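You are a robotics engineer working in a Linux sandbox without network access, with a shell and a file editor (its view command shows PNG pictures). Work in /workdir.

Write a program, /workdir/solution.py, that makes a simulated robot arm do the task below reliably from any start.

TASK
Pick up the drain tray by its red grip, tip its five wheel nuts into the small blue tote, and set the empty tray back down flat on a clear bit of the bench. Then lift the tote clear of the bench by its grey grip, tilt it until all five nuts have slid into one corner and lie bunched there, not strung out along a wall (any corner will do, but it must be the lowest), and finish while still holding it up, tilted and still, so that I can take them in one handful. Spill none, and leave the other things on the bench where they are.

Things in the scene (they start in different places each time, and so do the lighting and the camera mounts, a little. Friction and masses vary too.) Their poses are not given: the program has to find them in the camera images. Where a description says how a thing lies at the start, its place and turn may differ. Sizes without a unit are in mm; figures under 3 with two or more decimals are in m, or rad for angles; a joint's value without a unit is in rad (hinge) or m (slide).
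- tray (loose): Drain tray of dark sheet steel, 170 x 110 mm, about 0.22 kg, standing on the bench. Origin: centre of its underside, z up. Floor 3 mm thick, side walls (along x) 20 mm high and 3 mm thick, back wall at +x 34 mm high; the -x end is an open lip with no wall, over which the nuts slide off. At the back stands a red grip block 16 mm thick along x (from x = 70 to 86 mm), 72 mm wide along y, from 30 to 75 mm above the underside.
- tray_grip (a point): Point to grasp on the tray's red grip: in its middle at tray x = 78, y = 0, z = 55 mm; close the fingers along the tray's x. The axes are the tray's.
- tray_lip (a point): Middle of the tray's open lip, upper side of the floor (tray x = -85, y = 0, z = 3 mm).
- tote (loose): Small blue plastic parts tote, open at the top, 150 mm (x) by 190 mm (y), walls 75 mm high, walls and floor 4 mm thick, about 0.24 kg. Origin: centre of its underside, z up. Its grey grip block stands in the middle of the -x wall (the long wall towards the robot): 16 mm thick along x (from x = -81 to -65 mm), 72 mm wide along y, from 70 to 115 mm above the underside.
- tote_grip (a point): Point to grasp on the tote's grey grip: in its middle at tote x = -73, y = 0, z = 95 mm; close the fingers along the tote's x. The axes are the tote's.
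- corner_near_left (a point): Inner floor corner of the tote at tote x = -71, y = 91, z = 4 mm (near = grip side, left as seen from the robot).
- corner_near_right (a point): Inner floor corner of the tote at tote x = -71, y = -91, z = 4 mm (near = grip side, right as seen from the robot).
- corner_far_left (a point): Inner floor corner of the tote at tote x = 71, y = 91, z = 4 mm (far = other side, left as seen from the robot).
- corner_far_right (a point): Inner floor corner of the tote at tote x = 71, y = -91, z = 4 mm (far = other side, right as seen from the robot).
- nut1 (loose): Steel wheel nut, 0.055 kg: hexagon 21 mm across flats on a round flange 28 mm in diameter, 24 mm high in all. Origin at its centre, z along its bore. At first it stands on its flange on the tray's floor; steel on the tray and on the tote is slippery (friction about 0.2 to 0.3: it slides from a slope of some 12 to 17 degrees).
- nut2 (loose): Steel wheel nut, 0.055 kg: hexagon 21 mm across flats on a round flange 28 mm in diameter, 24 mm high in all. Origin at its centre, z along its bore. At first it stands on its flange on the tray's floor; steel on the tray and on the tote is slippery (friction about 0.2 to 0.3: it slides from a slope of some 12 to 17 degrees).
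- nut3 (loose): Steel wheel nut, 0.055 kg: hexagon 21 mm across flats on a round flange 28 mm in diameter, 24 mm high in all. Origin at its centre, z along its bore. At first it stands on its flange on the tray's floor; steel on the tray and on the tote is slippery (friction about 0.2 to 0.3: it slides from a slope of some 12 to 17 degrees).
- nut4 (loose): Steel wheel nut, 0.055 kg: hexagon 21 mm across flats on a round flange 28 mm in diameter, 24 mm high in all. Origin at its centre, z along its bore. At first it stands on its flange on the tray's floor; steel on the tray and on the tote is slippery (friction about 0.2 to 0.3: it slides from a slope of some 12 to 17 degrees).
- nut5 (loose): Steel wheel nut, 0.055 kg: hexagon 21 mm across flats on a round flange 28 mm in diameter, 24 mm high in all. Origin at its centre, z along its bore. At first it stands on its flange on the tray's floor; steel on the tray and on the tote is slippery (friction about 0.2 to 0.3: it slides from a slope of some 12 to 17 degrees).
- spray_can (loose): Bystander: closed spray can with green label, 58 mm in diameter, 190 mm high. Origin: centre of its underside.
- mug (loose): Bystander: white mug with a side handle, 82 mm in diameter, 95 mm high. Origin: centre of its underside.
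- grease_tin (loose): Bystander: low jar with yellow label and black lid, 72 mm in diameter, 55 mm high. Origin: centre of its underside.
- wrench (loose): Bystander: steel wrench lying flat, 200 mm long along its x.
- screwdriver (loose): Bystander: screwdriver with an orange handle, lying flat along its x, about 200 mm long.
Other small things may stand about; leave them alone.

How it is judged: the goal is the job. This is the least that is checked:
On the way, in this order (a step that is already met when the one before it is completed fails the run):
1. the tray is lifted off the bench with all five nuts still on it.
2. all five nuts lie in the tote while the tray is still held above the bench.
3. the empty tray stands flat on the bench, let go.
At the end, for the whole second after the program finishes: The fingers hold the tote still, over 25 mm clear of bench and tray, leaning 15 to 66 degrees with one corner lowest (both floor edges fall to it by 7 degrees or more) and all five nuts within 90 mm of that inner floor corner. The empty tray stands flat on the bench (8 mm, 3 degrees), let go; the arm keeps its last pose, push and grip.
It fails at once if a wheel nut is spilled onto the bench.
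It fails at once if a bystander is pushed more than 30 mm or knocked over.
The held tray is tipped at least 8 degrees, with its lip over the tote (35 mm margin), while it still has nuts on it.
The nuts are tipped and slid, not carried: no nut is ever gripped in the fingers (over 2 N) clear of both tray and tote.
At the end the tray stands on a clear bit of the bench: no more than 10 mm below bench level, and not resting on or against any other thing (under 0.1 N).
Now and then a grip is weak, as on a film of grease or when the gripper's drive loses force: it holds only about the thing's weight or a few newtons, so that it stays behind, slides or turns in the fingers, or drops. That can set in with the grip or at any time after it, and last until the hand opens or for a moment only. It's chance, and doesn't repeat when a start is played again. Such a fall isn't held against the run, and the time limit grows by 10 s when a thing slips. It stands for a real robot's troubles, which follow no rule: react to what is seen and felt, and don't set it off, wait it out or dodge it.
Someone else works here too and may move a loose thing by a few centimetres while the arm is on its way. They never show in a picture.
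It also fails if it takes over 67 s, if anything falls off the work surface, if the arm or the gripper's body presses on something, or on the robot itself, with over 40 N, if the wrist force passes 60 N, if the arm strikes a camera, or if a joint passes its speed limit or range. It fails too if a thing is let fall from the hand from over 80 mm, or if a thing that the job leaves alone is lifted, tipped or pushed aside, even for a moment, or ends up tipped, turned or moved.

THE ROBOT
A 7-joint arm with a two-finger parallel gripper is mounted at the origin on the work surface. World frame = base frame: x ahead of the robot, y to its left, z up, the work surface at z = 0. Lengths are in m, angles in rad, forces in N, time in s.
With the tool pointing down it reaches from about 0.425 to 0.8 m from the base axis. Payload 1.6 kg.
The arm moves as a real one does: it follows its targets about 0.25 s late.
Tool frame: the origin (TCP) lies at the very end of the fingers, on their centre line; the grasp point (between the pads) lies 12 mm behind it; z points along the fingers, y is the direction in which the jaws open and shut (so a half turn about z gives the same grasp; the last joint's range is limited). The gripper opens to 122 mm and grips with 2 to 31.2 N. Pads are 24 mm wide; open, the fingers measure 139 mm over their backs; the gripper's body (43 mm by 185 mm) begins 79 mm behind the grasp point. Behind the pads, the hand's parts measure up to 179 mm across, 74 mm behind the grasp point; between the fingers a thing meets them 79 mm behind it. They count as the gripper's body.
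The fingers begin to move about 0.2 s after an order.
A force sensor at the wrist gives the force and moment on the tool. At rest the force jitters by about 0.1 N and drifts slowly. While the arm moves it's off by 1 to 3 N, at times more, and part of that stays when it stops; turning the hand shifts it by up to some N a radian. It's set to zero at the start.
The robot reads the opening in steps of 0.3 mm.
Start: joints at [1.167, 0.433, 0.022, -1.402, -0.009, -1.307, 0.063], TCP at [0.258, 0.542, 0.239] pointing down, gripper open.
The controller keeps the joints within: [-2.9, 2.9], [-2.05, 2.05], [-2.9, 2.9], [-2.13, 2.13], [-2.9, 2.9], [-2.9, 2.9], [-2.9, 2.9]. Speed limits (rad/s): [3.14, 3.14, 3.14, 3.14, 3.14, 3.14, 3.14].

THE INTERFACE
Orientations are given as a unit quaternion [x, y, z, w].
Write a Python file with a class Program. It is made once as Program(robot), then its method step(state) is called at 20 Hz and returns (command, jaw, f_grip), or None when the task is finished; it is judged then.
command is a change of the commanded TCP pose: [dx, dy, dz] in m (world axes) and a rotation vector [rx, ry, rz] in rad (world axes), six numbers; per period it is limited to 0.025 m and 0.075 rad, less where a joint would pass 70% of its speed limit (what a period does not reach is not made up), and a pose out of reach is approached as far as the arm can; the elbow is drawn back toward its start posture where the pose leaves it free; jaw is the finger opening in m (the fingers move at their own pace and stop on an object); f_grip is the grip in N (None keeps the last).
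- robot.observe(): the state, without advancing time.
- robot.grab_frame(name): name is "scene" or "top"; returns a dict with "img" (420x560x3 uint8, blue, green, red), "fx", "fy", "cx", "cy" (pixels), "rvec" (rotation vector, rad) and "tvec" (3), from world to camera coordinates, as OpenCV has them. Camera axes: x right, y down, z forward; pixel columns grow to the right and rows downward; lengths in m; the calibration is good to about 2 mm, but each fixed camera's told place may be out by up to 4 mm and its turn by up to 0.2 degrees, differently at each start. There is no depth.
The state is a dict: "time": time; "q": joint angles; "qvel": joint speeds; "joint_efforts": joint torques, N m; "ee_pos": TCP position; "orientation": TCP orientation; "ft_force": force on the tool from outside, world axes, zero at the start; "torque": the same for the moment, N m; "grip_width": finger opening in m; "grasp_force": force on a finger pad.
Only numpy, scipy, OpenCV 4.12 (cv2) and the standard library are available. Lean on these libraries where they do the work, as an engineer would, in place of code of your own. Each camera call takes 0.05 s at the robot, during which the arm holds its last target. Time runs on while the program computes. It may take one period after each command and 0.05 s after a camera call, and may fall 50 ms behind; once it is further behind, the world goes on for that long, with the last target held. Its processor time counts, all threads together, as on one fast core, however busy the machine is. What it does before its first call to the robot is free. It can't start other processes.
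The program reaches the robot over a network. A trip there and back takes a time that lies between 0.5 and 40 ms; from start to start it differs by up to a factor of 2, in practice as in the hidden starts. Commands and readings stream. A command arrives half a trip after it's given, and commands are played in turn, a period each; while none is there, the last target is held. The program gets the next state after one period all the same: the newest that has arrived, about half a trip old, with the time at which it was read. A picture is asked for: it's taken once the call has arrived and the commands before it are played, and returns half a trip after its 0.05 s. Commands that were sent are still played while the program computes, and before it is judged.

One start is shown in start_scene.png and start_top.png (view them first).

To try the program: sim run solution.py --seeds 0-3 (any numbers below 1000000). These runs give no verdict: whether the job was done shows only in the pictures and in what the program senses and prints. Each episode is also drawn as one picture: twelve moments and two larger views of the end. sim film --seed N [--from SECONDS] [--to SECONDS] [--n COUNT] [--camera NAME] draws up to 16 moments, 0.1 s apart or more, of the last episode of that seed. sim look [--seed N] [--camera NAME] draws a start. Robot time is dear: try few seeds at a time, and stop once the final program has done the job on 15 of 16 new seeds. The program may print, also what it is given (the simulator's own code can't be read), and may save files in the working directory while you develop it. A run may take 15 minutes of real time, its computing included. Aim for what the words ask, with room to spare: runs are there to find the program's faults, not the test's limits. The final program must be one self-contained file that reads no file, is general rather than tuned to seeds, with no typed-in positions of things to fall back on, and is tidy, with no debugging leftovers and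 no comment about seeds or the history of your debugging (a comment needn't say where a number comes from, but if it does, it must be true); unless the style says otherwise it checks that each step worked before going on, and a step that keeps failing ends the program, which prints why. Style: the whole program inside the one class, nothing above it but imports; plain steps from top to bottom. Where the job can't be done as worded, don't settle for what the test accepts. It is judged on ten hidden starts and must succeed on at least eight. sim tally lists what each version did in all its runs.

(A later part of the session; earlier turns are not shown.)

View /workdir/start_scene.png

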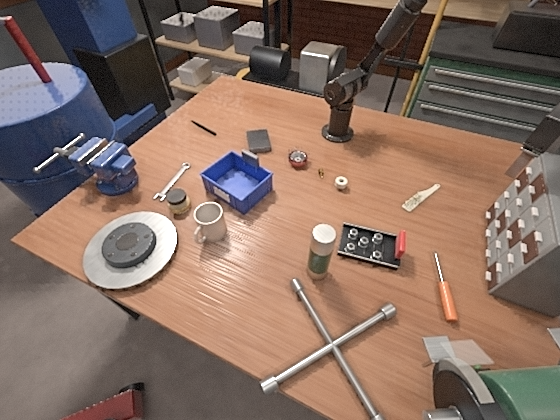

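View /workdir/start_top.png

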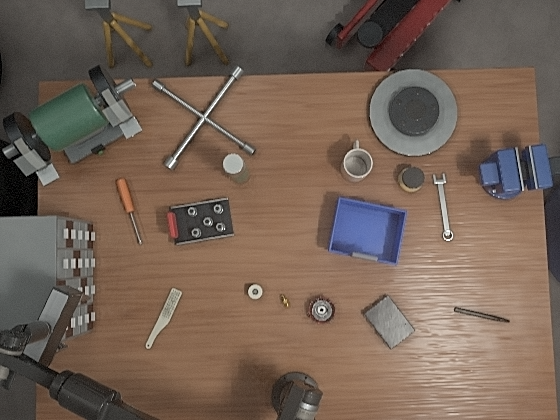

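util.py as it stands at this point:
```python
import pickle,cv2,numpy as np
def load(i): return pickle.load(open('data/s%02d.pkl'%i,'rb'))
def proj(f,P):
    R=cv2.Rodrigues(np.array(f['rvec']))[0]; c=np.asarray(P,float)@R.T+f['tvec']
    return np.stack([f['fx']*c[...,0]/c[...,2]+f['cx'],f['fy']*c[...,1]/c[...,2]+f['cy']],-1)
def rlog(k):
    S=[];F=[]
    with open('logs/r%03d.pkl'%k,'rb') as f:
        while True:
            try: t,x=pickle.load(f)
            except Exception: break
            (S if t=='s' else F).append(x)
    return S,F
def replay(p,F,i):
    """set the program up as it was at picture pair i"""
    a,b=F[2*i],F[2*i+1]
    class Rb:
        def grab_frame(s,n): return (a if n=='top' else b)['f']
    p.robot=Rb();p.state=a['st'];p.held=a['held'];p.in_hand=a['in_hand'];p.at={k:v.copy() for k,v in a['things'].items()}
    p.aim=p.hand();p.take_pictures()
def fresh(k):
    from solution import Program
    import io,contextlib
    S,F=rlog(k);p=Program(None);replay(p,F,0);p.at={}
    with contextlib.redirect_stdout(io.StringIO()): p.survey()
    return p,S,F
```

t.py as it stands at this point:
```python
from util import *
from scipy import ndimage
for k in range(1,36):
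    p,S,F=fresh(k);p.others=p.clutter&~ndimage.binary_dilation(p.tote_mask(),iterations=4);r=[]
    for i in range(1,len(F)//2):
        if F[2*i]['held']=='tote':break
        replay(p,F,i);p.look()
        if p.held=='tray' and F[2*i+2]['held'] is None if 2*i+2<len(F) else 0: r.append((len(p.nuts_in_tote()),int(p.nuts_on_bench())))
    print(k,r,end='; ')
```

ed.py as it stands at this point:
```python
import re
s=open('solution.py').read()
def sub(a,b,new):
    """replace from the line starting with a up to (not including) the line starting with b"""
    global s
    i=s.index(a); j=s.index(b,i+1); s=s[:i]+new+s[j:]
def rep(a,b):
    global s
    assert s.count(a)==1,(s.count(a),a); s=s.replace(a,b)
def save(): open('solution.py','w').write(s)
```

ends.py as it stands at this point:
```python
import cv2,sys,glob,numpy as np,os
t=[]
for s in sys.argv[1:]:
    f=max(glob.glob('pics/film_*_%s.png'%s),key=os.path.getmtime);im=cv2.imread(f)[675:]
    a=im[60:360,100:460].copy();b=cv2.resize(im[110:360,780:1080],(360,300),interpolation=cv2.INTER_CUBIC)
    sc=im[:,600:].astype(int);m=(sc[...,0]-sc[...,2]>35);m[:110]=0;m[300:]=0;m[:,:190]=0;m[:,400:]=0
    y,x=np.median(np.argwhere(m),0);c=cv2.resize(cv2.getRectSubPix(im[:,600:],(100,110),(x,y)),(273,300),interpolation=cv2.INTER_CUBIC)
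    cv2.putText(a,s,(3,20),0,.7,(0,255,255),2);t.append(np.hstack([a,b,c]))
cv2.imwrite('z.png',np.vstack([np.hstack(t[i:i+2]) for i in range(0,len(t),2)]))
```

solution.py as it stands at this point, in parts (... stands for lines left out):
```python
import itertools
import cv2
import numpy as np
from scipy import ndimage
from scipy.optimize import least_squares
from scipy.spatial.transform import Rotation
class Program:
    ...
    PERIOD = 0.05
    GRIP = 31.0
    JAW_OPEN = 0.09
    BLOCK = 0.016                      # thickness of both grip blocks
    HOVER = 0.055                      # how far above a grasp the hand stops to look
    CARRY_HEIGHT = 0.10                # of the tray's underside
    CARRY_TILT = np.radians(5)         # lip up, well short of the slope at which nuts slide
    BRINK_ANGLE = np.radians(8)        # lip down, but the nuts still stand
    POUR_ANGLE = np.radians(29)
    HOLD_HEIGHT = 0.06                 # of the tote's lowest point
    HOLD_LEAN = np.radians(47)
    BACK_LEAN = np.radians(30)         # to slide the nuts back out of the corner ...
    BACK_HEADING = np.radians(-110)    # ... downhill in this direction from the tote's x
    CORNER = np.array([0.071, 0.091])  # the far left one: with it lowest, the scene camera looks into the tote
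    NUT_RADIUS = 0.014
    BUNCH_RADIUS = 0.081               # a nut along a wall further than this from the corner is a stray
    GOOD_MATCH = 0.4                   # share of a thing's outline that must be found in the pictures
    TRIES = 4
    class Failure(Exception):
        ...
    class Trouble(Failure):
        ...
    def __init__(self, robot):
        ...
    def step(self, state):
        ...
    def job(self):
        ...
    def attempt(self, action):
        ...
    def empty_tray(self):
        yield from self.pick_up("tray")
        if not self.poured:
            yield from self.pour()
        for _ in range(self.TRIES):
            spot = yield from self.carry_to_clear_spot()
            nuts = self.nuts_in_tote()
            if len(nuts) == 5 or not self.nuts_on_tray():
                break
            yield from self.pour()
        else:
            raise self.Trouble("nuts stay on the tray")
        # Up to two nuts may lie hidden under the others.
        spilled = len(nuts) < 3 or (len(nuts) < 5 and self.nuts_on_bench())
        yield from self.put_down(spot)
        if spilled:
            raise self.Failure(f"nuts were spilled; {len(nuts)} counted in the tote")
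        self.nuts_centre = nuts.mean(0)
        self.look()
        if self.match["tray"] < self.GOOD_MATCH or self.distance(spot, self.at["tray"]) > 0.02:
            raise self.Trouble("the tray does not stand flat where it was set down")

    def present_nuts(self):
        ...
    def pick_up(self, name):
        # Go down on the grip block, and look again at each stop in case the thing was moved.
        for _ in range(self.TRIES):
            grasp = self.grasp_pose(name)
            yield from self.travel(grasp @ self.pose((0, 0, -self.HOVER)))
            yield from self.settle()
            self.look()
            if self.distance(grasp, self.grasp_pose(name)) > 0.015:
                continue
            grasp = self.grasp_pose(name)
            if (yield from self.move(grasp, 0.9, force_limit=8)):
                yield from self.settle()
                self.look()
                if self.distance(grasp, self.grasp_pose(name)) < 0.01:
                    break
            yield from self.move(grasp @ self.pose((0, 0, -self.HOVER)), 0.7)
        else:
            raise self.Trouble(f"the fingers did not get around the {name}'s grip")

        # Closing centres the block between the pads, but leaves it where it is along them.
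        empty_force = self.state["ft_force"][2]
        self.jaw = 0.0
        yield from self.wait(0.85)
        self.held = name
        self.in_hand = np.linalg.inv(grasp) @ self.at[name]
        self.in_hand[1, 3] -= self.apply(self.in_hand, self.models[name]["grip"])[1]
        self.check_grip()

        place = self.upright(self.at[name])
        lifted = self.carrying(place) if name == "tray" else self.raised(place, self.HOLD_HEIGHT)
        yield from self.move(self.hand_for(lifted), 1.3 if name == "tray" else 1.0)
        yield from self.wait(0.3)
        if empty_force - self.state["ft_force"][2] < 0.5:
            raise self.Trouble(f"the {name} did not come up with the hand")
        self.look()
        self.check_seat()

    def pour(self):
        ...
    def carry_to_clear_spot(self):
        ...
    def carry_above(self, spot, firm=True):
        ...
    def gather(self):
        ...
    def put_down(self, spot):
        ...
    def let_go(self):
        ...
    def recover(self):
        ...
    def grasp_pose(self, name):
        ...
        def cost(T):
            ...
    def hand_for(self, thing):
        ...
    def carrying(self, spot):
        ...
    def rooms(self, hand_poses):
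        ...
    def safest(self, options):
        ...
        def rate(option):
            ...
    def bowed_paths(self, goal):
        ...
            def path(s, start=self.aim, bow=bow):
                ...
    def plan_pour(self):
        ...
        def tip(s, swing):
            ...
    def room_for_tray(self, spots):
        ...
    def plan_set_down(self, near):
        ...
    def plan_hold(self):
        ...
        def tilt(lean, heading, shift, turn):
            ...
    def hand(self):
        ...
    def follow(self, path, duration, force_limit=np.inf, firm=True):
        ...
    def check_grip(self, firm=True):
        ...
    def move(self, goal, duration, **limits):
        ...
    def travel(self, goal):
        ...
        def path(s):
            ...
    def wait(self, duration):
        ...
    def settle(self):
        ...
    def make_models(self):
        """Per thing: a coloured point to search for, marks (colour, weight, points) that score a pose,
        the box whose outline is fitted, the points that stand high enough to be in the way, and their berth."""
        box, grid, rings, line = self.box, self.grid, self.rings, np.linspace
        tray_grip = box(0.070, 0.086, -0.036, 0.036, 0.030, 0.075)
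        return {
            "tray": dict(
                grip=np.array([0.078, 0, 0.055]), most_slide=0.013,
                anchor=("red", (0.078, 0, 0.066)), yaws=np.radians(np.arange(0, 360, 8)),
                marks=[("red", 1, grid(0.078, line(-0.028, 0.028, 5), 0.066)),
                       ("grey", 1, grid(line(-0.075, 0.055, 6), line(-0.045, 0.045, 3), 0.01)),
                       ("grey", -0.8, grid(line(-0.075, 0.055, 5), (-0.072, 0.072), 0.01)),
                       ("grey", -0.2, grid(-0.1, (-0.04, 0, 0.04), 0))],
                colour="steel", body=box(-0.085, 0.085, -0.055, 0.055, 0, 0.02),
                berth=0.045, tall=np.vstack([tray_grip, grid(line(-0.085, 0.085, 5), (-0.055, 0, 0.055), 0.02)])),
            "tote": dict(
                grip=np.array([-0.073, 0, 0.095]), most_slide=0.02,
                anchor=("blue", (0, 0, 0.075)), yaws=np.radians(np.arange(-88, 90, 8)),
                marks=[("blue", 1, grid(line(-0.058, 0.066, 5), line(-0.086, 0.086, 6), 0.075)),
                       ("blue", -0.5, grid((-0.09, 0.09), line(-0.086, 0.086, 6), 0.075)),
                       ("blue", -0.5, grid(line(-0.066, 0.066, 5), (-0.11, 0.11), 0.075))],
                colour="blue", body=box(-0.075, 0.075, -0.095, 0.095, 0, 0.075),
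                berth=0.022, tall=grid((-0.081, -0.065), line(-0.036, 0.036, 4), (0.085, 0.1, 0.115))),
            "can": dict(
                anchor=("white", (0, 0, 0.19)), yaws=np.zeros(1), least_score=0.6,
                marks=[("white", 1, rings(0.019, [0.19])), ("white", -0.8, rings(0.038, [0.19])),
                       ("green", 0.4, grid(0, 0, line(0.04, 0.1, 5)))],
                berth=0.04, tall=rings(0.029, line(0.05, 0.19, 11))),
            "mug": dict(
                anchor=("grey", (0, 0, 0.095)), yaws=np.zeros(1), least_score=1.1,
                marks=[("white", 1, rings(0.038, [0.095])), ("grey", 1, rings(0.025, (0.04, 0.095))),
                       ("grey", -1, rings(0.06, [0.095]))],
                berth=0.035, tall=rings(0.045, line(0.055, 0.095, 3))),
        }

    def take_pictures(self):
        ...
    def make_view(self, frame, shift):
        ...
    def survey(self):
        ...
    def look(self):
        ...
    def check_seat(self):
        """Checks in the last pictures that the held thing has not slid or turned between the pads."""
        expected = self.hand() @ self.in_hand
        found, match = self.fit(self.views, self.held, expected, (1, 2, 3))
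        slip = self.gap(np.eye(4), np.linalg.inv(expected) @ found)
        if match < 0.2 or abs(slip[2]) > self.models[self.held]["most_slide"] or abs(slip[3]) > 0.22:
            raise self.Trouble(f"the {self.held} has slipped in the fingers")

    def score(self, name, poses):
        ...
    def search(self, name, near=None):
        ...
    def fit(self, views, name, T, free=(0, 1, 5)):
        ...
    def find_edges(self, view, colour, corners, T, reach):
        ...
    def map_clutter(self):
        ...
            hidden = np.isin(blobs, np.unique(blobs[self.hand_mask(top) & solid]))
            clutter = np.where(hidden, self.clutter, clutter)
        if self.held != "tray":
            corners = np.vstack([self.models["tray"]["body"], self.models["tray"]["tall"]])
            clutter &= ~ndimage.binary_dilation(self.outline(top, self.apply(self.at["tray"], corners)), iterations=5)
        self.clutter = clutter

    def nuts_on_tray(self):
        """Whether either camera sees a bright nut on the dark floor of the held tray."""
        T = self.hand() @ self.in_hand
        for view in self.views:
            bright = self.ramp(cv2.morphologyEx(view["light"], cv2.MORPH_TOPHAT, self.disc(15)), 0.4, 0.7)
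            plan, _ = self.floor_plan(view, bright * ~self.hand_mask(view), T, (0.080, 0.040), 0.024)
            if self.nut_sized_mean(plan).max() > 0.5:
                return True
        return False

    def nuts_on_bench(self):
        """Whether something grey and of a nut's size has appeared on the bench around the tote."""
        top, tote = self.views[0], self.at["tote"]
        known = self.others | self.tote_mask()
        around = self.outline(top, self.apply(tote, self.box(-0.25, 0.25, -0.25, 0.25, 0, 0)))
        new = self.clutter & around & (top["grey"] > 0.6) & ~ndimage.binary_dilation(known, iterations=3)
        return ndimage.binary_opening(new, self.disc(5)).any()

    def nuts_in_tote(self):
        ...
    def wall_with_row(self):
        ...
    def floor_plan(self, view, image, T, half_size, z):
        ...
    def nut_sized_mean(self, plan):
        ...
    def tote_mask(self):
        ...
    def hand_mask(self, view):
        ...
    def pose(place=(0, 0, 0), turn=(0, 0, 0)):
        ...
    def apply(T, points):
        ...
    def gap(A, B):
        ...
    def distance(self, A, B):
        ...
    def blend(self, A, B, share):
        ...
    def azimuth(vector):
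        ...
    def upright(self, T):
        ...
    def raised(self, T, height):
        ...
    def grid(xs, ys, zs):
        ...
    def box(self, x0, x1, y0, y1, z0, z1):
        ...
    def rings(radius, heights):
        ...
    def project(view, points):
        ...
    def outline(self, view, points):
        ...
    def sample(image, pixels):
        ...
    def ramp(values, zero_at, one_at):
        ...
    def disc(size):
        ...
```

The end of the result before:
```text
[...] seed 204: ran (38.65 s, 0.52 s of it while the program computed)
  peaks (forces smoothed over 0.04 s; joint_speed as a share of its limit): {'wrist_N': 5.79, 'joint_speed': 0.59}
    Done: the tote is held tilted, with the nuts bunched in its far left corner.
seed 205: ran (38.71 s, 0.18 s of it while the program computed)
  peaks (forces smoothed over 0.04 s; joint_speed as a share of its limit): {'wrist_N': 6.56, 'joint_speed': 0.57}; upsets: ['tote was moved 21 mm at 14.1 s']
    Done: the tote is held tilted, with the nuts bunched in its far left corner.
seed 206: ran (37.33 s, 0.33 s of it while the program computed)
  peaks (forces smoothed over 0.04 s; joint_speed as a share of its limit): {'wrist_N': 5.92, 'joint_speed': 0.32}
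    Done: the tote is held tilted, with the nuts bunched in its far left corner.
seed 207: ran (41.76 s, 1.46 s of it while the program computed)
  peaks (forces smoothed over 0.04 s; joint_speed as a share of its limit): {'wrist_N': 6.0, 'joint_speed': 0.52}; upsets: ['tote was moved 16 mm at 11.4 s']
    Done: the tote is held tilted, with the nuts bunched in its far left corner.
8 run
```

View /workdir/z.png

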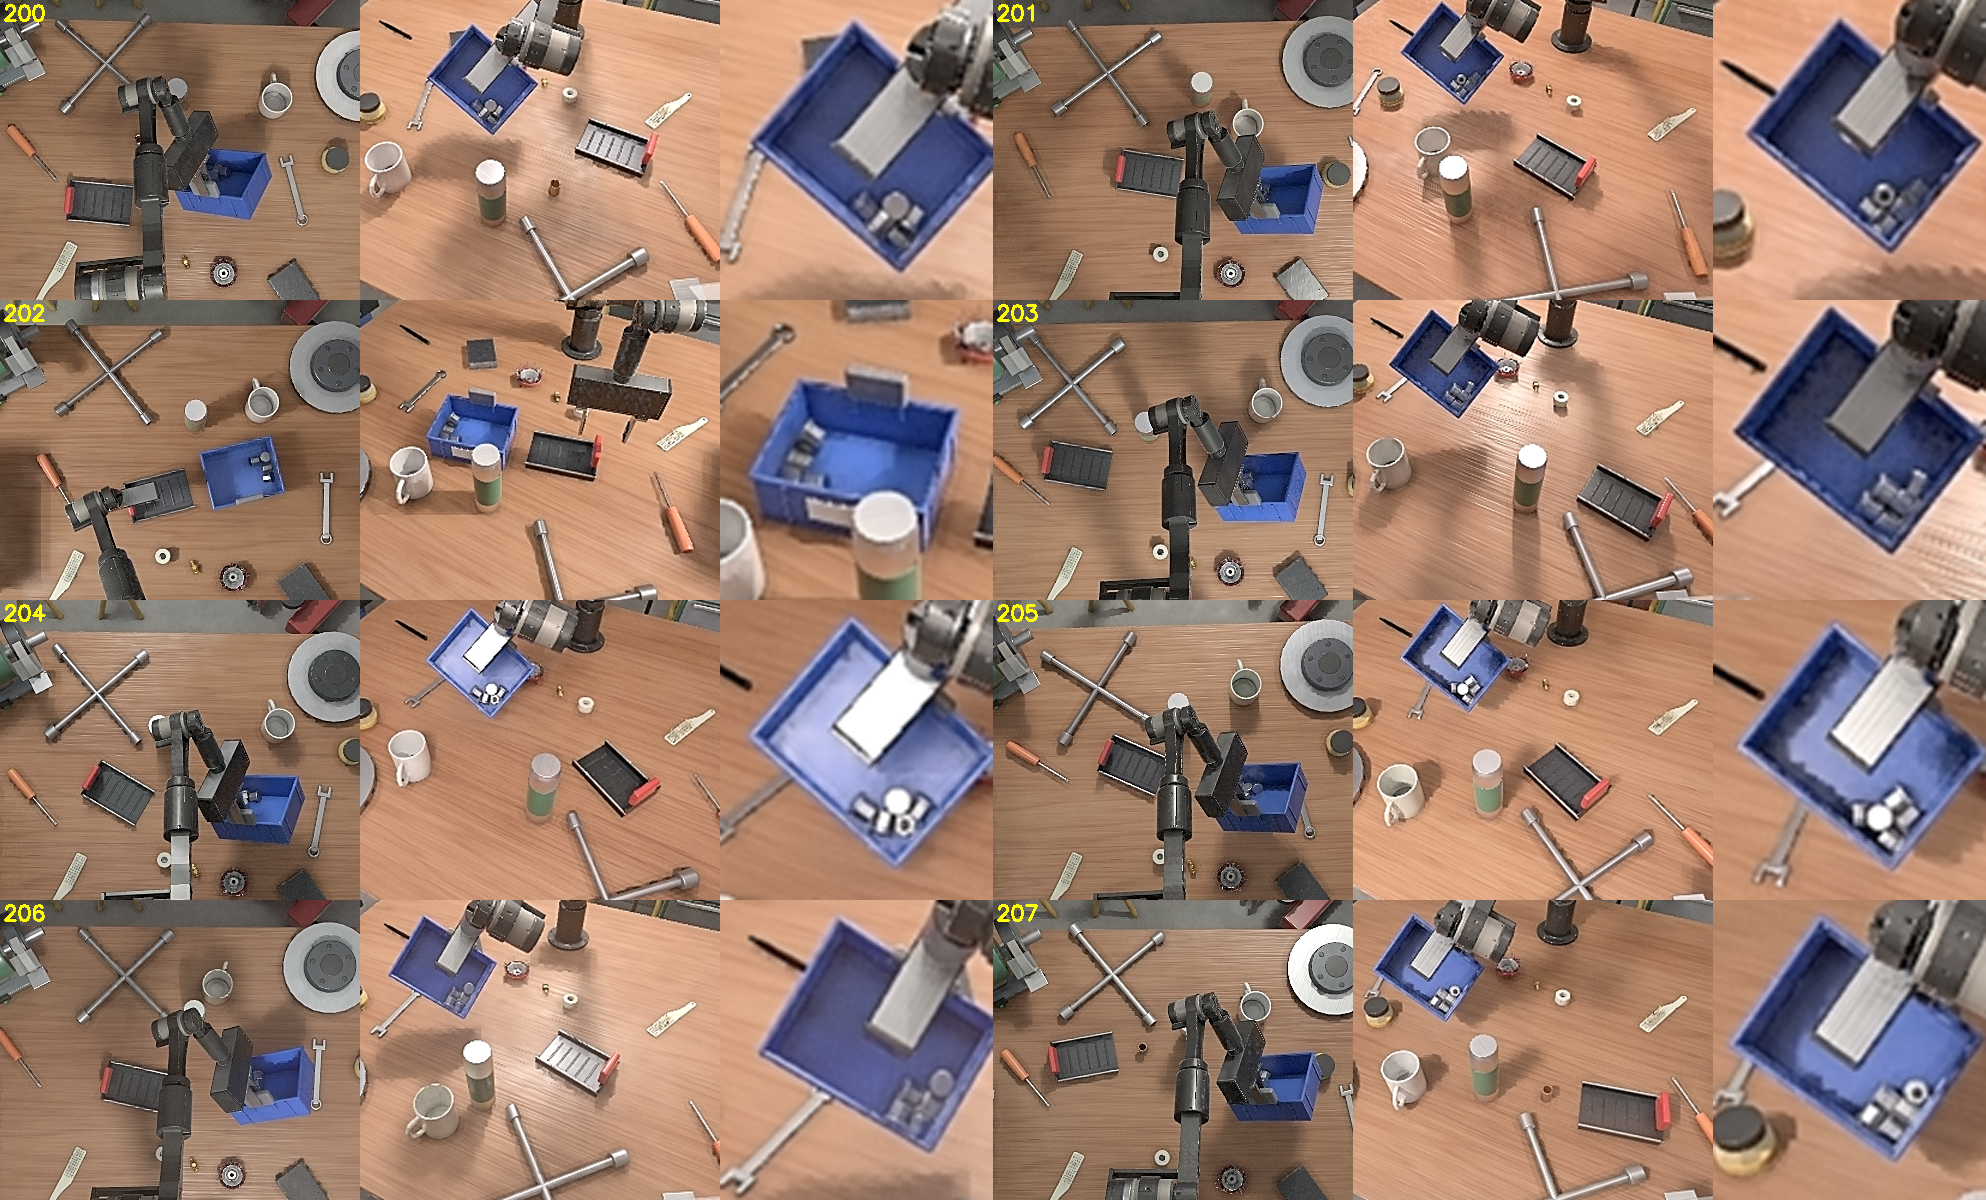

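```bash
cd /workdir; sed 's/        if self.aim is None.*//' wrap.txt > w2.txt; (cat solution.py wrap.txt; cat <<'E'
_L=Program
class Program(_L):
    def step(s,st): return None if st['time']>22 else super().step(st)
E
) > exp.py; sim run exp.py --seeds 202 | grep log; cat > t.py <<'E'
from util import *
p,S,F=fresh(36);t=[]
i=[i for i in range(len(F)//2) if F[2*i]['held']=='tray' and F[2*i]['st']['time']>16][0];replay(p,F,i);p.look();print(p.nuts_in_tote(),p.nuts_on_tray())
T=p.hand()@p.in_hand
for c,view in enumerate(p.views):
    bright = p.ramp(cv2.morphologyEx(view["light"], cv2.MORPH_TOPHAT, p.disc(15)), 0.4, 0.7)
    plan, pl = p.floor_plan(view, bright * ~p.hand_mask(view), T, (0.080, 0.040), 0.024);m=p.nut_sized_mean(plan);print(m.max(),pl[np.unravel_index(m.argmax(),m.shape)])
    u=tuple(p.project(view,(T[:3,3]+p.at['tote'][:3,3])/2))
    t.append(np.vstack([cv2.resize(cv2.getRectSubPix(im,(200,120),u),None,fx=4,fy=4,interpolation=cv2.INTER_CUBIC) for im in (F[2*i+c]['f']['img'],cv2.cvtColor((bright*255).astype(np.uint8),8))]))
cv2.imwrite('z.png',np.hstack(t))
E
python3 t.py
```

View /workdir/z.png

```text
    log 36
[[-0.004 -0.074]
 [ 0.03  -0.074]
 [ 0.014 -0.052]
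 [-0.016 -0.044]
 [-0.028 -0.072]] True
0.8055127 [0.048 0.032]
0.020902513 [-0.022  0.04 ]
```

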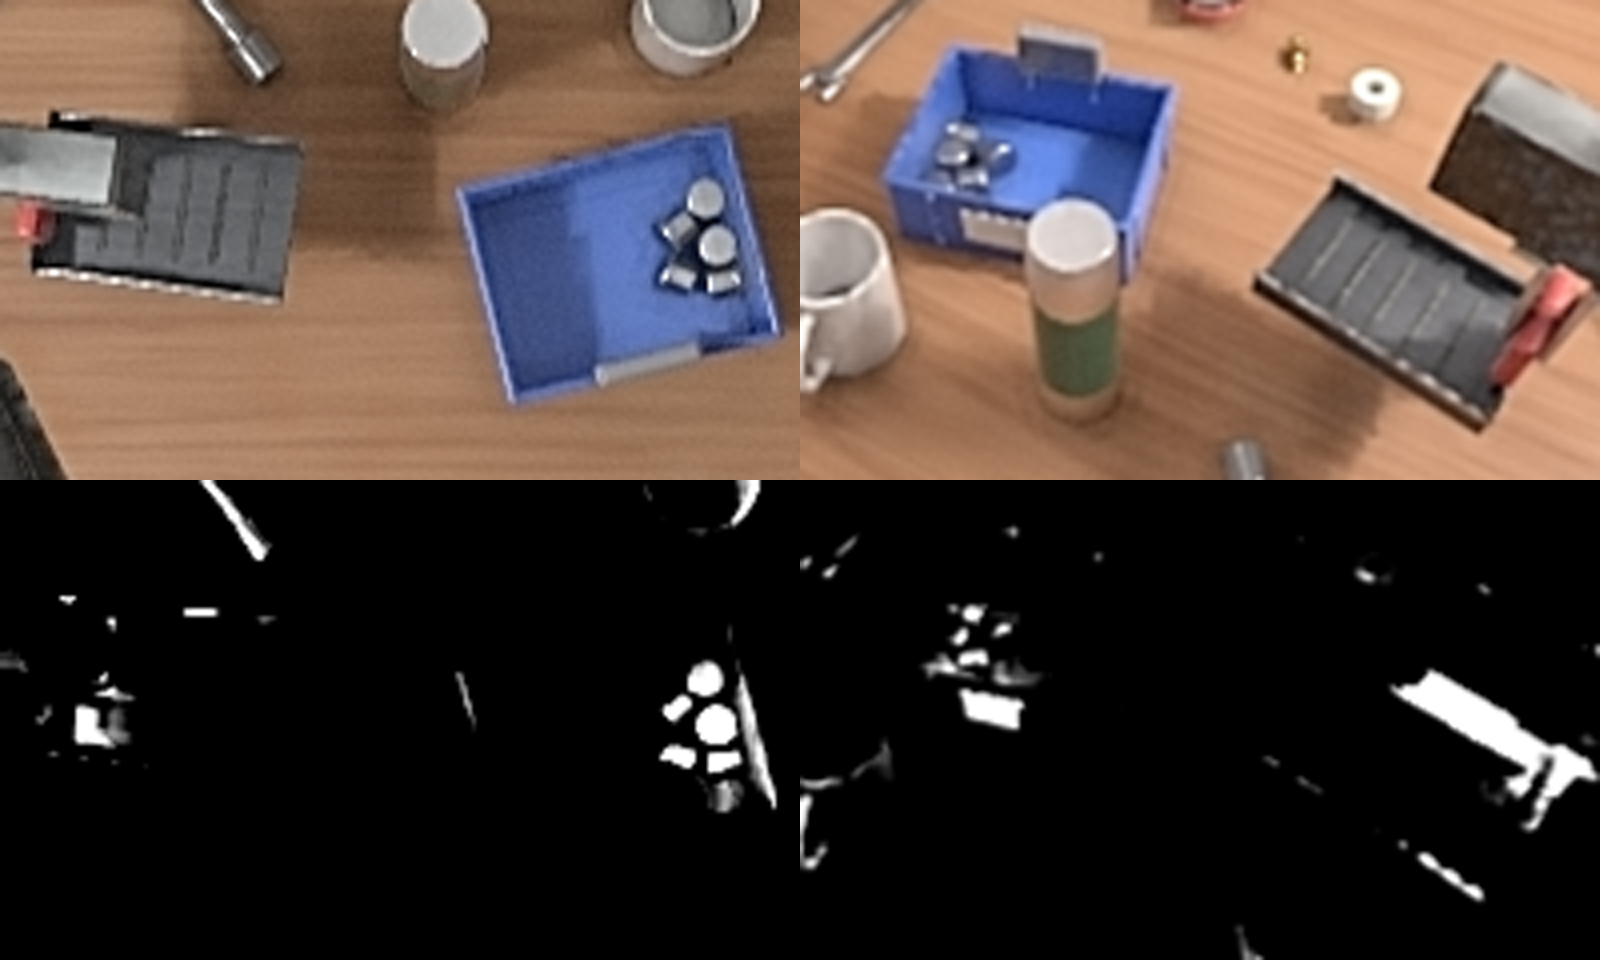

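```bash
cd /workdir; cat > e14.py <<'E'
from ed import sub,rep,save
sub("    def nuts_on_tray","    def nuts_on_bench",'''    def nuts_on_tray(self):
        """Whether there is a bright patch on the held tray's dark floor in every camera that sees that place."""
        tray, covers = self.hand() @ self.in_hand, []
        for view in self.views:
            bright = self.ramp(cv2.morphologyEx(view["light"], cv2.MORPH_TOPHAT, self.disc(15)), 0.3, 0.6)
            plan, seen = (self.floor_plan(view, image, tray, (0.076, 0.040), 0.024)[0]
                          for image in (bright, 1.0 * ~self.hand_mask(view)))
            covers.append(np.where(self.nut_sized_mean(seen) > 0.6, self.nut_sized_mean(plan * seen), np.nan))
        self.dbg = np.nan_to_num(np.fmin(*covers)), covers
        return (np.fmin(*covers) > 0.4).any()

''')
save()
E
python3 e14.py; cat > t.py <<'E'
from util import *
from scipy import ndimage
for k in range(1,37):
    p,S,F=fresh(k);I=[i for i in range(len(F)//2) if F[2*i]['held']=='tray'];r=[]
    for i in (I[0],I[-1]):
        replay(p,F,i);p.nuts_on_tray();m,c=p.dbg;pk=np.sort(m[(m==ndimage.maximum_filter(m,13))&(m>0)])[::-1][:5]
        r.append(pk.round(2) if i==I[0] else (m.max().round(2),np.array(np.unravel_index(m.argmax(),m.shape))*2-[76,40],np.nanmax(c[0]).round(2),np.nanmax(c[1]).round(2)))
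    print(k,r[0],*r[1])
E
python3 t.py
```

```text
1 [0.98 0.95 0.87 0.86 0.77] 0.0 [ 16 -38] 0.0 0.01
2 [0.93 0.86 0.8  0.77 0.62] 0.1 [ 66 -34] 0.01 0.1
3 [0.94 0.9  0.84 0.8  0.69] 0.14 [56 30] 0.14 0.33
4 [0.97 0.87 0.86 0.83 0.8 ] 0.1 [ 66 -14] 0.04 0.1
5 [0.92 0.87 0.8  0.8  0.65] 0.23 [50  2] 0.2 0.23
6 [0.87 0.87 0.8  0.77 0.73] 0.1 [72 28] 0.1 0.08
7 [0.84 0.8  0.69 0.63 0.51] 0.12 [ 72 -24] 0.03 0.12
8 [0.93 0.89 0.86 0.86 0.86] 0.18 [ 72 -16] 0.09 0.18
9 [0.94 0.85 0.83 0.83 0.79] 0.18 [ 68 -14] 0.05 0.18
10 [1.   0.99 0.84 0.79 0.76] 0.37 [ 30 -28] 0.0 0.41
11 [0.9  0.87 0.85 0.84 0.8 ] 0.59 [48 14] 0.04 0.75
12 [1.   0.96 0.92 0.88 0.84] 0.09 [ 72 -14] 0.1 0.09
13 [0.99 0.96 0.88 0.8  0.65] 0.12 [ 28 -32] 0.15 0.12
14 [0.87 0.85 0.84 0.78 0.77] 0.01 [68 26] 0.01 0.0
15 [0.92 0.8  0.79 0.77 0.77] 0.09 [ 64 -16] 0.18 0.09
16 [0.93 0.89 0.86 0.85 0.84] 0.33 [ 72 -18] 0.1 0.33
17 [0.97 0.94 0.86 0.86 0.81] 0.3 [ 6 -6] 0.16 0.31
18 [0.92 0.83 0.82 0.71 0.41] 0.94 [-12  -2] 0.79 1.0
19 [0.98 0.86 0.83 0.77 0.69] 0.04 [50 32] 0.04 0.0
20 [0.84 0.84 0.8  0.78 0.72] 0.79 [ 44 -20] 0.61 0.79
21 [0.86 0.84 0.82 0.77 0.73] 0.1 [ 68 -20] 0.01 0.1
22 [0.97 0.95 0.78 0.77 0.74] 0.44 [60 24] 0.44 0.04
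23 [0.78 0.77 0.77 0.69 0.43] 0.01 [14 30] 0.03 0.12
24 [0.88 0.85 0.83 0.81 0.81] 0.11 [ 72 -30] 0.0 0.11
25 [0.86 0.83 0.83 0.82 0.78] 0.11 [68 32] 0.11 0.02
26 [1.   1.   0.9  0.89 0.85] 0.52 [ 70 -20] 0.06 0.52
27 [0.91 0.88 0.86 0.84 0.83] 0.28 [ 72 -20] 0.0 0.28
28 [1.   0.87 0.76 0.75 0.67] 0.11 [ 70 -20] 0.0 0.11
29 [0.91 0.82 0.77 0.77 0.68] 0.24 [ 30 -14] 0.04 0.28
30 [0.91 0.88 0.86 0.83 0.82] 0.27 [ 72 -20] 0.0 0.27
31 [0.91 0.83 0.82 0.77 0.68] 0.09 [70 30] 0.09 0.56
32 [1.   0.84 0.78 0.76 0.69] 0.12 [ 70 -20] 0.0 0.12
33 [1.   0.9  0.9  0.86 0.82] 0.55 [ 70 -20] 0.04 0.55
34 [1.   0.99 0.86 0.79 0.75] 0.13 [ 72 -12] 0.01 0.13
35 [1.   0.99 0.88 0.8  0.74] 0.02 [68 -8] 0.02 0.02
36 [0.88 0.87 0.86 0.84 0.79] 0.82 [50 32] 0.86 0.16
```

```bash
cd /workdir; cat > e15.py <<'E'
from ed import sub,rep,save
sub("    def nuts_on_tray","    def nuts_on_bench",'''    def nuts_on_tray(self):
        """Whether there is a bright patch on the held tray's dark floor in every camera that sees that place.
        The strip by the grip, patchy with the hand's shadows, is left out."""
        front, covers = self.hand() @ self.in_hand @ self.pose((-0.02, 0, 0)), []
        for view in self.views:
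            bright = self.ramp(cv2.morphologyEx(view["light"], cv2.MORPH_TOPHAT, self.disc(15)), 0.3, 0.6)
            plan, seen = (self.floor_plan(view, image, front, (0.060, 0.040), 0.024)[0]
                          for image in (bright, 1.0 * ~self.hand_mask(view)))
            covers.append(np.where(self.nut_sized_mean(seen) > 0.6, self.nut_sized_mean(plan * seen), np.nan))
        return (np.fmin(*covers) > 0.55).any()

''')
sub("        for _ in range(self.TRIES):\n            spot = yield from self.carry_to","        # Up to two",'''        for last_try in (False, True):
            spot = yield from self.carry_to_clear_spot()
            nuts = self.nuts_in_tote()
            if len(nuts) == 5 or not self.nuts_on_tray():
                break
            if last_try:
                yield from self.put_down(spot)
                raise self.Failure("nuts stay on the tray after two pours")
            yield from self.pour()
''')
save()
E
python3 e15.py; cat > t.py <<'E'
from util import *
for k in range(1,37):
    p,S,F=fresh(k);I=[i for i in range(len(F)//2) if F[2*i]['held']=='tray'];r=[]
    for i in (I[0],I[-1]): replay(p,F,i);r.append(int(p.nuts_on_tray()))
    print(k,r,end=' ')
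E
python3 t.py; echo; sim run solution.py --seeds 300-307 | grep -v "drawn\|printed"; python3 ends.py $(seq 300 307)
```

View /workdir/z.png

```text
1 [1, 0] 2 [1, 0] 3 [1, 0] 4 [1, 0] 5 [1, 0] 6 [1, 0] 7 [1, 0] 8 [1, 0] 9 [1, 0] 10 [1, 0] 11 [1, 0] 12 [1, 0] 13 [1, 0] 14 [1, 0] 15 [1, 0] 16 [1, 0] 17 [1, 0] 18 [1, 1] 19 [1, 0] 20 [1, 0] 21 [1, 0] 22 [1, 0] 23 [1, 0] 24 [1, 0] 25 [1, 0] 26 [1, 0] 27 [1, 0] 28 [1, 0] 29 [1, 0] 30 [1, 0] 31 [1, 0] 32 [1, 0] 33 [1, 0] 34 [1, 0] 35 [1, 0] 36 [1, 0] 
seed 300: ran (38.56 s, 0.88 s of it while the program computed)
  peaks (forces smoothed over 0.04 s; joint_speed as a share of its limit): {'wrist_N': 12.59, 'joint_speed': 0.33}; upsets: ['tote was moved 15 mm at 14.8 s']
    Done: the tote is held tilted, with the nuts bunched in its far left corner.
seed 301: ran (38.98 s, 0.79 s of it while the program computed)
  peaks (forces smoothed over 0.04 s; joint_speed as a share of its limit): {'wrist_N': 6.4, 'joint_speed': 0.51}; upsets: ['tote was moved 23 mm at 11.1 s']
    Done: the tote is held tilted, with the nuts bunched in its far left corner.
seed 302: ran (38.99 s, 0.51 s of it while the program computed)
  peaks (forces smoothed over 0.04 s; joint_speed as a share of its limit): {'wrist_N': 5.51, 'joint_speed': 0.32}; upsets: ['tote was moved 35 mm at 10.1 s']
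    Done: the tote is held tilted, with the nuts bunched in its far left corner.
seed 303: ran (38.65 s, 0.47 s of it while the program computed)
  peaks (forces smoothed over 0.04 s; joint_speed as a share of its limit): {'wrist_N': 5.62, 'joint_speed': 0.52}
    Done: the tote is held tilted, with the nuts bunched in its far left corner.
seed 304: ran (41.69 s, 0.06 s of it while the program computed)
  peaks (forces smoothed over 0.04 s; joint_speed as a share of its limit): {'wrist_N': 5.51, 'joint_speed': 0.27}
    8.6 s: the tray has slipped in the fingers
    17.8 s: the tray has slipped in the fingers
    27.0 s: the tray has slipped in the fingers
    36.2 s: the tray has slipped in the fingers
    Stopped: empty_tray failed 4 times, the last time because the tray has slipped in the fingers
seed 305: ran (39.22 s, 0.78 s of it while the program computed)
  peaks (forces smoothed over 0.04 s; joint_speed as a share of its limit): {'wrist_N': 6.19, 'joint_speed': 0.56}; upsets: ['tote was moved 32 mm at 10.2 s']
    Done: the tote is held tilted, with the nuts bunched in its far left corner.
seed 306: ran (44.38 s, 0.38 s of it while the program computed)
  peaks (forces smoothed over 0.04 s; joint_speed as a share of its limit): {'wrist_N': 6.0, 'joint_speed': 0.58}; upsets: ['tote was moved 31 mm at 16.4 s']
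    6.9 s: the grip on the tray is weak (17 N at 16 mm)
    Done: the tote is held tilted, with the nuts bunched in its far left corner.
seed 307: ran (39.76 s, 0.37 s of it while the program computed)
  peaks (forces smoothed over 0.04 s; joint_speed as a share of its limit): {'wrist_N': 5.51, 'joint_speed': 0.37}
    Done: the tote is held tilted, with the nuts bunched in its far left corner.
8 run
```

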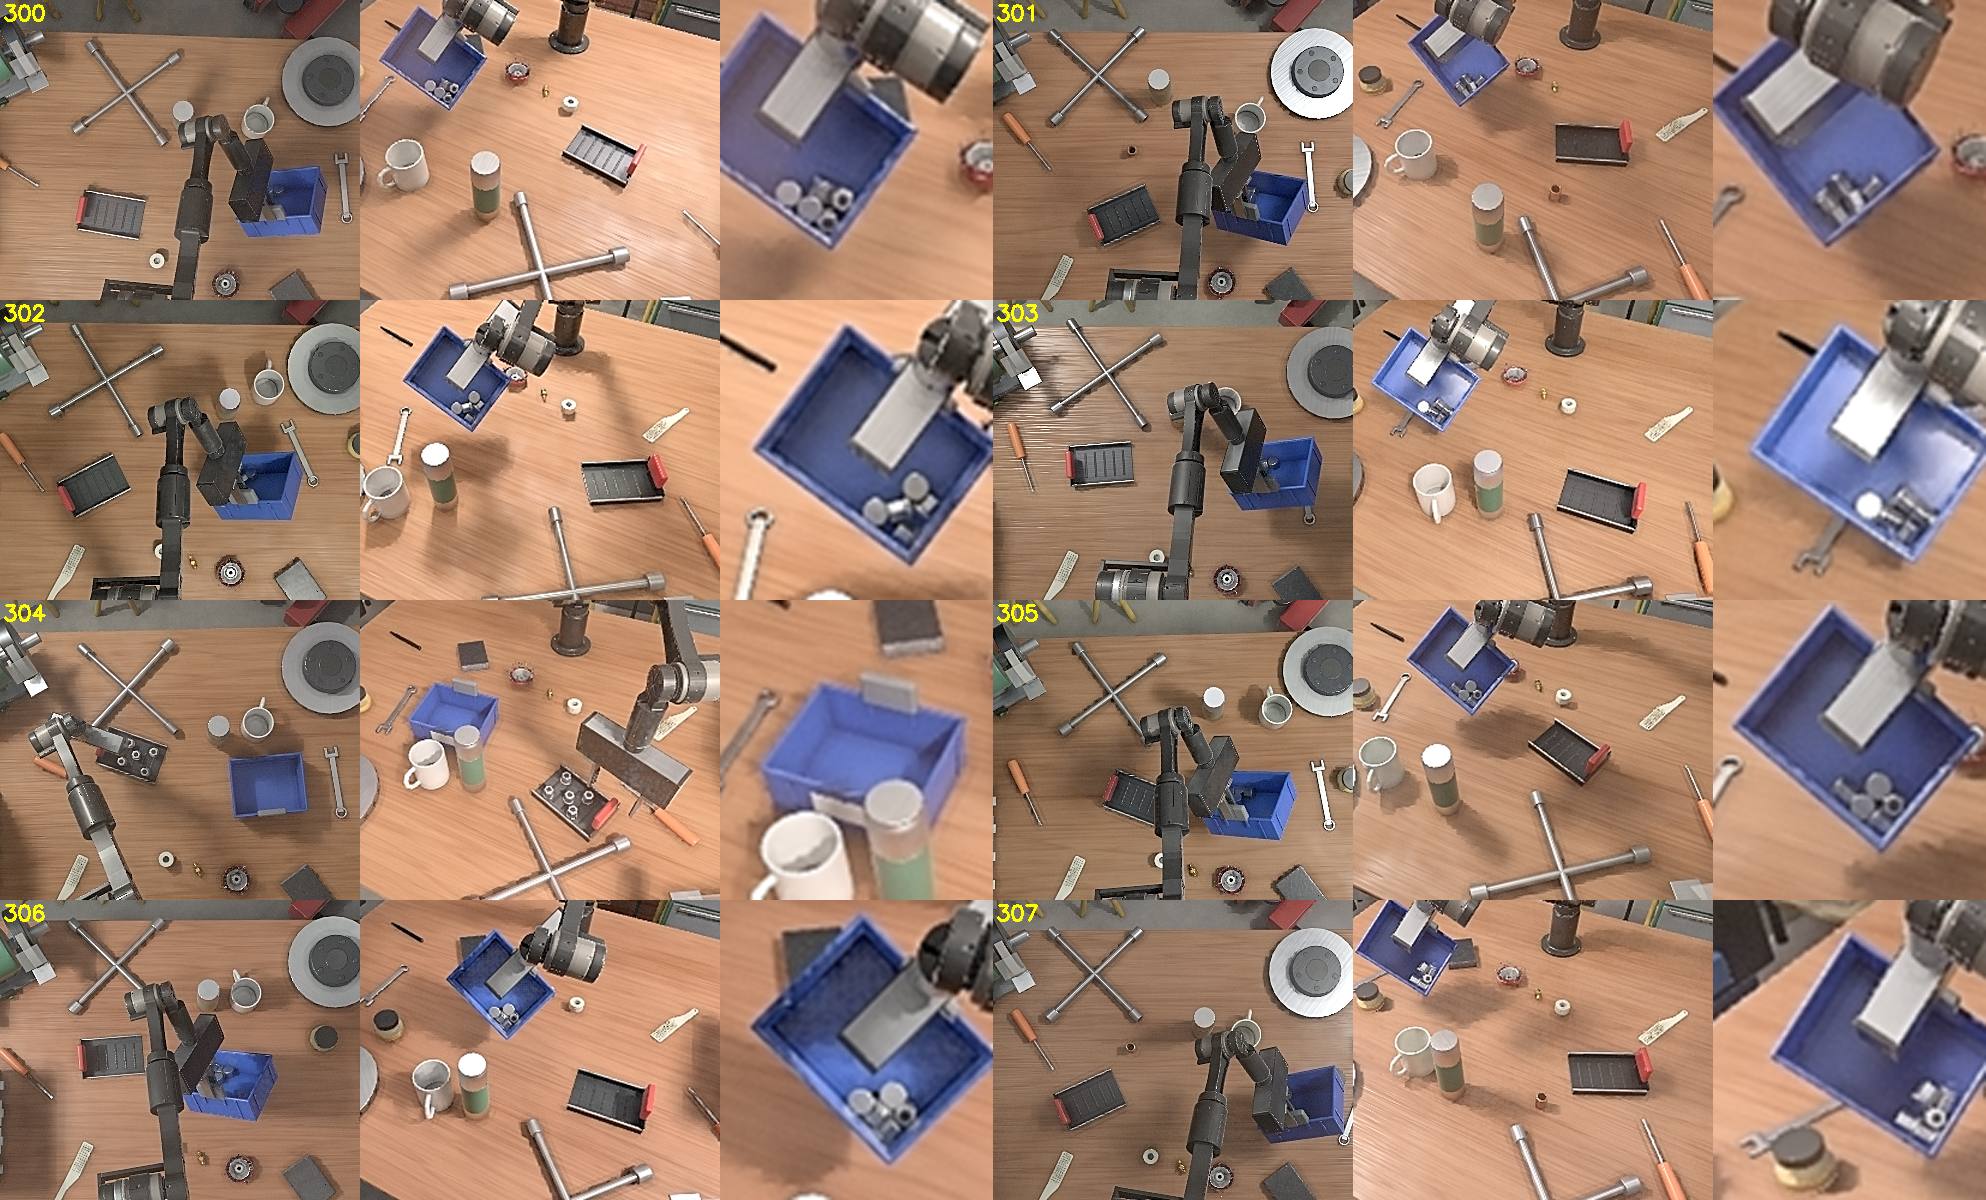

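```bash
cd /workdir; (cat solution.py wrap.txt; cat <<'E'
_L=Program
class Program(_L):
    def step(s,st): return None if st['time']>9.5 else super().step(st)
E
) > exp.py; sim run exp.py --seeds 304 | grep "log\| s:"; cat > t.py <<'E'
from util import *
def sl(p,n,T,free):
    G,m=p.fit(p.views,n,T,free);return G,'m%.2f %s'%(m,(p.gap(np.eye(4),np.linalg.inv(T)@G)*1e3).round()[1:4])
p,S,F=fresh(37);i=3;replay(p,F,i);T=p.hand()@p.in_hand;G,s=sl(p,'tray',T,(1,2,3));print(s);t=[]
for c,v in enumerate(p.views):
    for im in(F[2*i+c]['f']['img'],cv2.cvtColor((v['steel']*255).astype(np.uint8),8)):
        im=cv2.resize(im,None,fx=4,fy=4,interpolation=cv2.INTER_CUBIC)
        for X,col in((T,(0,255,0)),(G,(0,0,255))):cv2.polylines(im,[cv2.convexHull((p.project(v,p.apply(X,p.models['tray']['body']))*4+1.5).round().astype(np.int32))],True,col)
        t.append(cv2.getRectSubPix(im,(460,400),tuple(4*p.project(v,T[:3,3]))))
cv2.imwrite('z.png',np.hstack(t))
for k in list(range(9,38)):
    p,S,F=fresh(k);I=[i for i in range(len(F)//2) if F[2*i]['held']=='tray'];r=[]
    for i in (I[0],I[-1]):
        replay(p,F,i);T=p.hand()@p.in_hand;r.append(sl(p,'tray',T,(1,2))[1]+' shifted '+sl(p,'tray',p.raised(T,.018),(1,2))[1])
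    print(k,r)
E
python3 t.py
```

View /workdir/z.png

```text
    log 37
    8.8 s: the tray has slipped in the fingers
m0.58 [  -5.   -1. -246.]
9 ['m0.84 [ 2. -4.  0.] shifted m0.85 [  2. -22.   0.]', 'm0.83 [ 3. -3.  0.] shifted m0.84 [  3. -21.   0.]']
10 ['m0.63 [-1.  5.  0.] shifted m0.60 [ -1. -13.   0.]', 'm0.74 [-1.  6. -0.] shifted m0.58 [ -1. -12.  -0.]']
11 ['m0.79 [ 1.  5. -0.] shifted m0.73 [  1. -13.  -0.]', 'm0.77 [1. 5. 0.] shifted m0.71 [  0. -13.   0.]']
12 ['m0.74 [-0.  2.  0.] shifted m0.72 [ -1. -15.   0.]', 'm0.73 [-0.  3.  0.] shifted m0.73 [ -1. -15.   0.]']
13 ['m0.65 [-1.  3. -0.] shifted m0.63 [ -1. -14.  -0.]', 'm0.66 [-1.  2.  0.] shifted m0.63 [ -1. -15.   0.]']
14 ['m0.67 [-1.  6.  0.] shifted m0.58 [ -1. -11.   0.]', 'm0.63 [-1.  6. -0.] shifted m0.57 [ -1. -11.  -0.]']
15 ['m0.74 [-0. -1.  0.] shifted m0.73 [ -0. -18.   0.]', 'm0.70 [-0.  1. -0.] shifted m0.72 [ -0. -15.  -0.]']
16 ['m0.84 [1. 1. 0.] shifted m0.77 [  1. -17.   0.]', 'm0.81 [1. 2. 0.] shifted m0.77 [  1. -16.   0.]']
17 ['m0.79 [-0.  0. -0.] shifted m0.77 [ -0. -17.  -0.]', 'm0.79 [-0. -0.  0.] shifted m0.75 [ -0. -18.   0.]']
18 ['m0.77 [-0. -3. -0.] shifted m0.71 [ -0. -20.  -0.]', 'm0.45 [-0. -4.  0.] shifted m0.44 [  0. -22.   0.]']
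19 ['m0.75 [1. 1. 0.] shifted m0.69 [  0. -17.   0.]', 'm0.74 [0. 1. 0.] shifted m0.70 [  0. -16.   0.]']
20 ['m0.69 [-0.  0. -0.] shifted m0.65 [ -0. -17.  -0.]', 'm0.30 [ 3.  3. -0.] shifted m0.30 [  3. -15.  -0.]']
21 ['m0.68 [-0.  0.  0.] shifted m0.65 [ -0. -17.   0.]', 'm0.69 [-1.  1. -0.] shifted m0.65 [ -1. -17.  -0.]']
22 ['m0.76 [-1.  3. -0.] shifted m0.73 [ -1. -15.  -0.]', 'm0.78 [-1.  1. -0.] shifted m0.71 [ -1. -16.  -0.]']
23 ['m0.80 [-2.  5. -0.] shifted m0.78 [ -2. -13.  -0.]', 'm0.82 [-2.  4. -0.] shifted m0.78 [ -3. -13.  -0.]']
24 ['m0.66 [-1.  4.  0.] shifted m0.64 [ -1. -13.   0.]', 'm0.68 [-1.  5. -0.] shifted m0.64 [ -1. -13.  -0.]']
25 ['m0.80 [1. 0. 0.] shifted m0.78 [  0. -17.   0.]', 'm0.78 [ 1. -1.  0.] shifted m0.76 [  0. -19.   0.]']
26 ['m0.64 [-0.  0. -0.] shifted m0.60 [ -0. -18.  -0.]', 'm0.60 [-0.  0.  0.] shifted m0.57 [ -0. -18.   0.]']
27 ['m0.64 [-0.  3. -0.] shifted m0.64 [ -1. -15.  -0.]', 'm0.64 [-0.  2. -0.] shifted m0.63 [ -0. -16.  -0.]']
28 ['m0.74 [ 0. -1. -0.] shifted m0.74 [  0. -19.  -0.]', 'm0.75 [-0. -1. -0.] shifted m0.74 [ -0. -18.  -0.]']
29 ['m0.72 [-2.  6. -0.] shifted m0.70 [ -2. -11.  -0.]', 'm0.71 [-2.  6. -0.] shifted m0.70 [ -2. -11.  -0.]']
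30 ['m0.64 [-1.  3. -0.] shifted m0.63 [ -1. -15.  -0.]', 'm0.64 [-1.  2.  0.] shifted m0.64 [ -1. -16.   0.]']
31 ['m0.71 [-2.  6.  0.] shifted m0.70 [ -2. -12.   0.]', 'm0.75 [-1.  4. -0.] shifted m0.71 [ -2. -14.  -0.]']
32 ['m0.74 [ 0. -1.  0.] shifted m0.75 [  0. -19.   0.]', 'm0.76 [ 0. -1.  0.] shifted m0.74 [  0. -19.   0.]']
33 ['m0.65 [-0.  0. -0.] shifted m0.59 [ -0. -18.  -0.]', 'm0.60 [-0. -0.  0.] shifted m0.56 [ -0. -18.   0.]']
34 ['m0.76 [-1.  3.  0.] shifted m0.68 [ -1. -15.   0.]', 'm0.77 [-1.  4. -0.] shifted m0.68 [ -1. -14.  -0.]']
35 ['m0.76 [-1.  3.  0.] shifted m0.69 [ -1. -15.   0.]', 'm0.78 [-1.  3. -0.] shifted m0.68 [ -1. -14.  -0.]']
36 ['m0.75 [ 1. -3. -0.] shifted m0.74 [  1. -21.  -0.]', 'm0.76 [ 1. -3. -0.] shifted m0.75 [  0. -21.  -0.]']
37 ['m0.37 [-3. -3.  0.] shifted m0.35 [ -3. -19.   0.]', 'm0.37 [-3. -3.  0.] shifted m0.35 [ -3. -19.   0.]']
```

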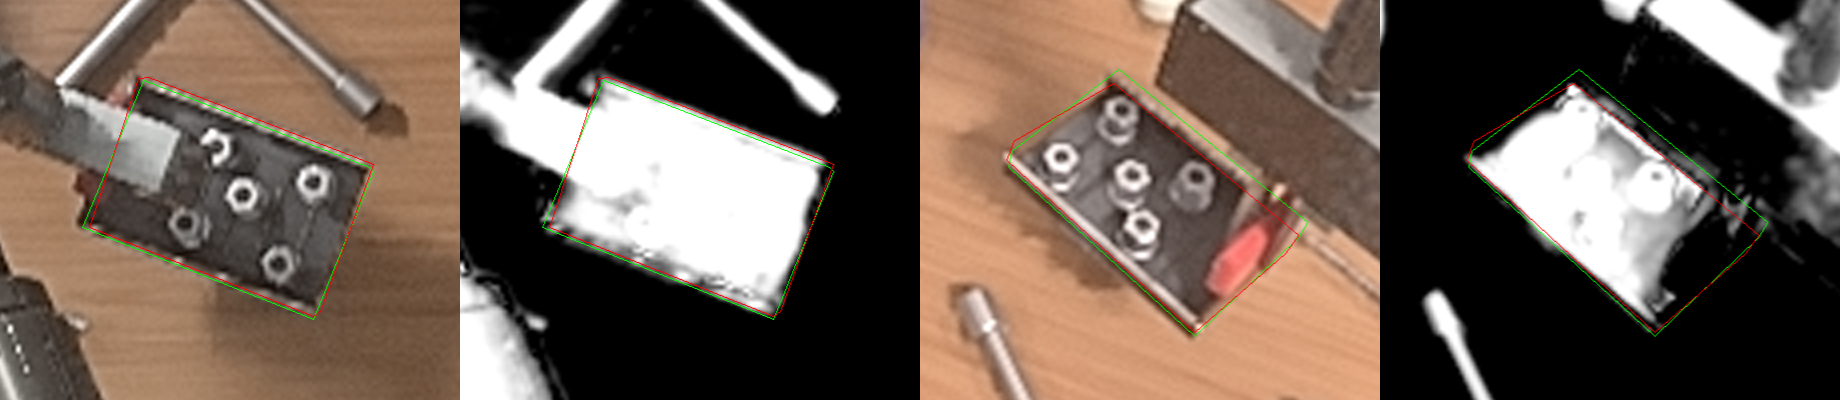

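```bash
cd /workdir; cat > e16.py <<'E'
from ed import sub,rep,save
rep('''        """Checks in the last pictures that the held thing has not slid or turned between the pads."""
        expected = self.hand() @ self.in_hand
        found, match = self.fit(self.views, self.held, expected, (1, 2, 3))
''','''        """Checks in the last pictures that the held thing has not slid down or rolled between the pads.
        The tray is too shallow for its outline to show a roll."""
        expected = self.hand() @ self.in_hand
        found, match = self.fit(self.views, self.held, expected, (1, 2) if self.held == "tray" else (1, 2, 3))
''')
rep('abs(slip[2]) > self.models','-slip[2] > self.models')
rep("most_slide=0.013","most_slide=0.011");rep("most_slide=0.02,","most_slide=0.018,")
save()
E
python3 e16.py; cat > t.py <<'E'
from util import *
import solution
base=solution.Program.make_view
for a,b,c,d in((.8,.3,-.6,-1.),(.9,.5,-.6,-1.),(.9,.5,-.5,-.85),(.85,.45,-.5,-.85)):
    def mv(s,f,sh):
        v=base(s,f,sh);bench=s.project(v,s.grid(np.arange(.3,.7,.02),np.arange(-.45,.45,.02),0));w,l=(float(np.median(s.sample(v[m],bench))) for m in('warm','light'))
        v['steel']=np.maximum(s.ramp(v['warm'],a*w,b*w)*s.ramp(v['warm'],-.35,-.15),s.ramp(v['light']-l,c,d)*(1-v['blue']));return v
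    solution.Program.make_view=mv
    M=[];Z=[];TT=[]
    for k in [1,4,5,8,10,13,14,24,26,27,29,31,35,36,37]:
        p,S,F=fresh(k)
        replay(p,F,1);M.append(p.fit(p.views,'tray',p.at['tray'])[1])
        i=[i for i in range(len(F)//2) if F[2*i]['held']=='tray'][0];replay(p,F,i);T=p.hand()@p.in_hand;G,m=p.fit(p.views,'tray',T,(1,2,3));Z.append(p.gap(np.eye(4),np.linalg.inv(T)@G)[3])
    print(a,b,c,d,np.round(M,2),np.round(Z,2))
solution.Program.make_view=base
R=[]
for k in range(9,36):
    p,S,F=fresh(k)
    for i in range(len(F)//2):
        if F[2*i]['held']=='tote':
            replay(p,F,i);T=p.hand()@p.in_hand;G,m=p.fit(p.views,'tote',T,(1,2,3));R.append(np.r_[m,p.gap(np.eye(4),np.linalg.inv(T)@G)[2:4]])
print(np.min(R,0),np.max(R,0))
E
python3 t.py
```

```text
0.8 0.3 -0.6 -1.0 [0.87 0.77 0.76 0.78 0.78 0.79 0.78 0.83 0.73 0.7  0.81 0.82 0.83 0.73
 0.68] [-0.1  -0.    0.02 -0.09  0.02  0.01 -0.09  0.04  0.02 -0.03  0.01  0.01
  0.02  0.02 -0.25]
0.9 0.5 -0.6 -1.0 [0.75 0.59 0.57 0.76 0.62 0.67 0.78 0.68 0.63 0.57 0.71 0.7  0.77 0.69
 0.65] [-0.06  0.05  0.05  0.02  0.01  0.04 -0.03  0.06  0.02 -0.01  0.06  0.06
  0.08  0.06 -0.22]
0.9 0.5 -0.5 -0.85 [0.76 0.59 0.6  0.78 0.59 0.66 0.72 0.7  0.58 0.57 0.68 0.67 0.82 0.68
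 0.68] [-0.01  0.05  0.05  0.01  0.07  0.06  0.03  0.06  0.08  0.06  0.06  0.06
  0.09  0.07 -0.19]
0.85 0.45 -0.5 -0.85 [0.82 0.72 0.65 0.78 0.68 0.71 0.74 0.81 0.59 0.63 0.73 0.73 0.85 0.75
 0.71] [-0.07  0.01  0.04 -0.01  0.07  0.03  0.03  0.06  0.07  0.02  0.05  0.05
  0.08  0.05 -0.2 ]
[ 0.43455497 -0.00617412 -0.0499595 ] [0.76262626 0.00905831 0.07212743]
```

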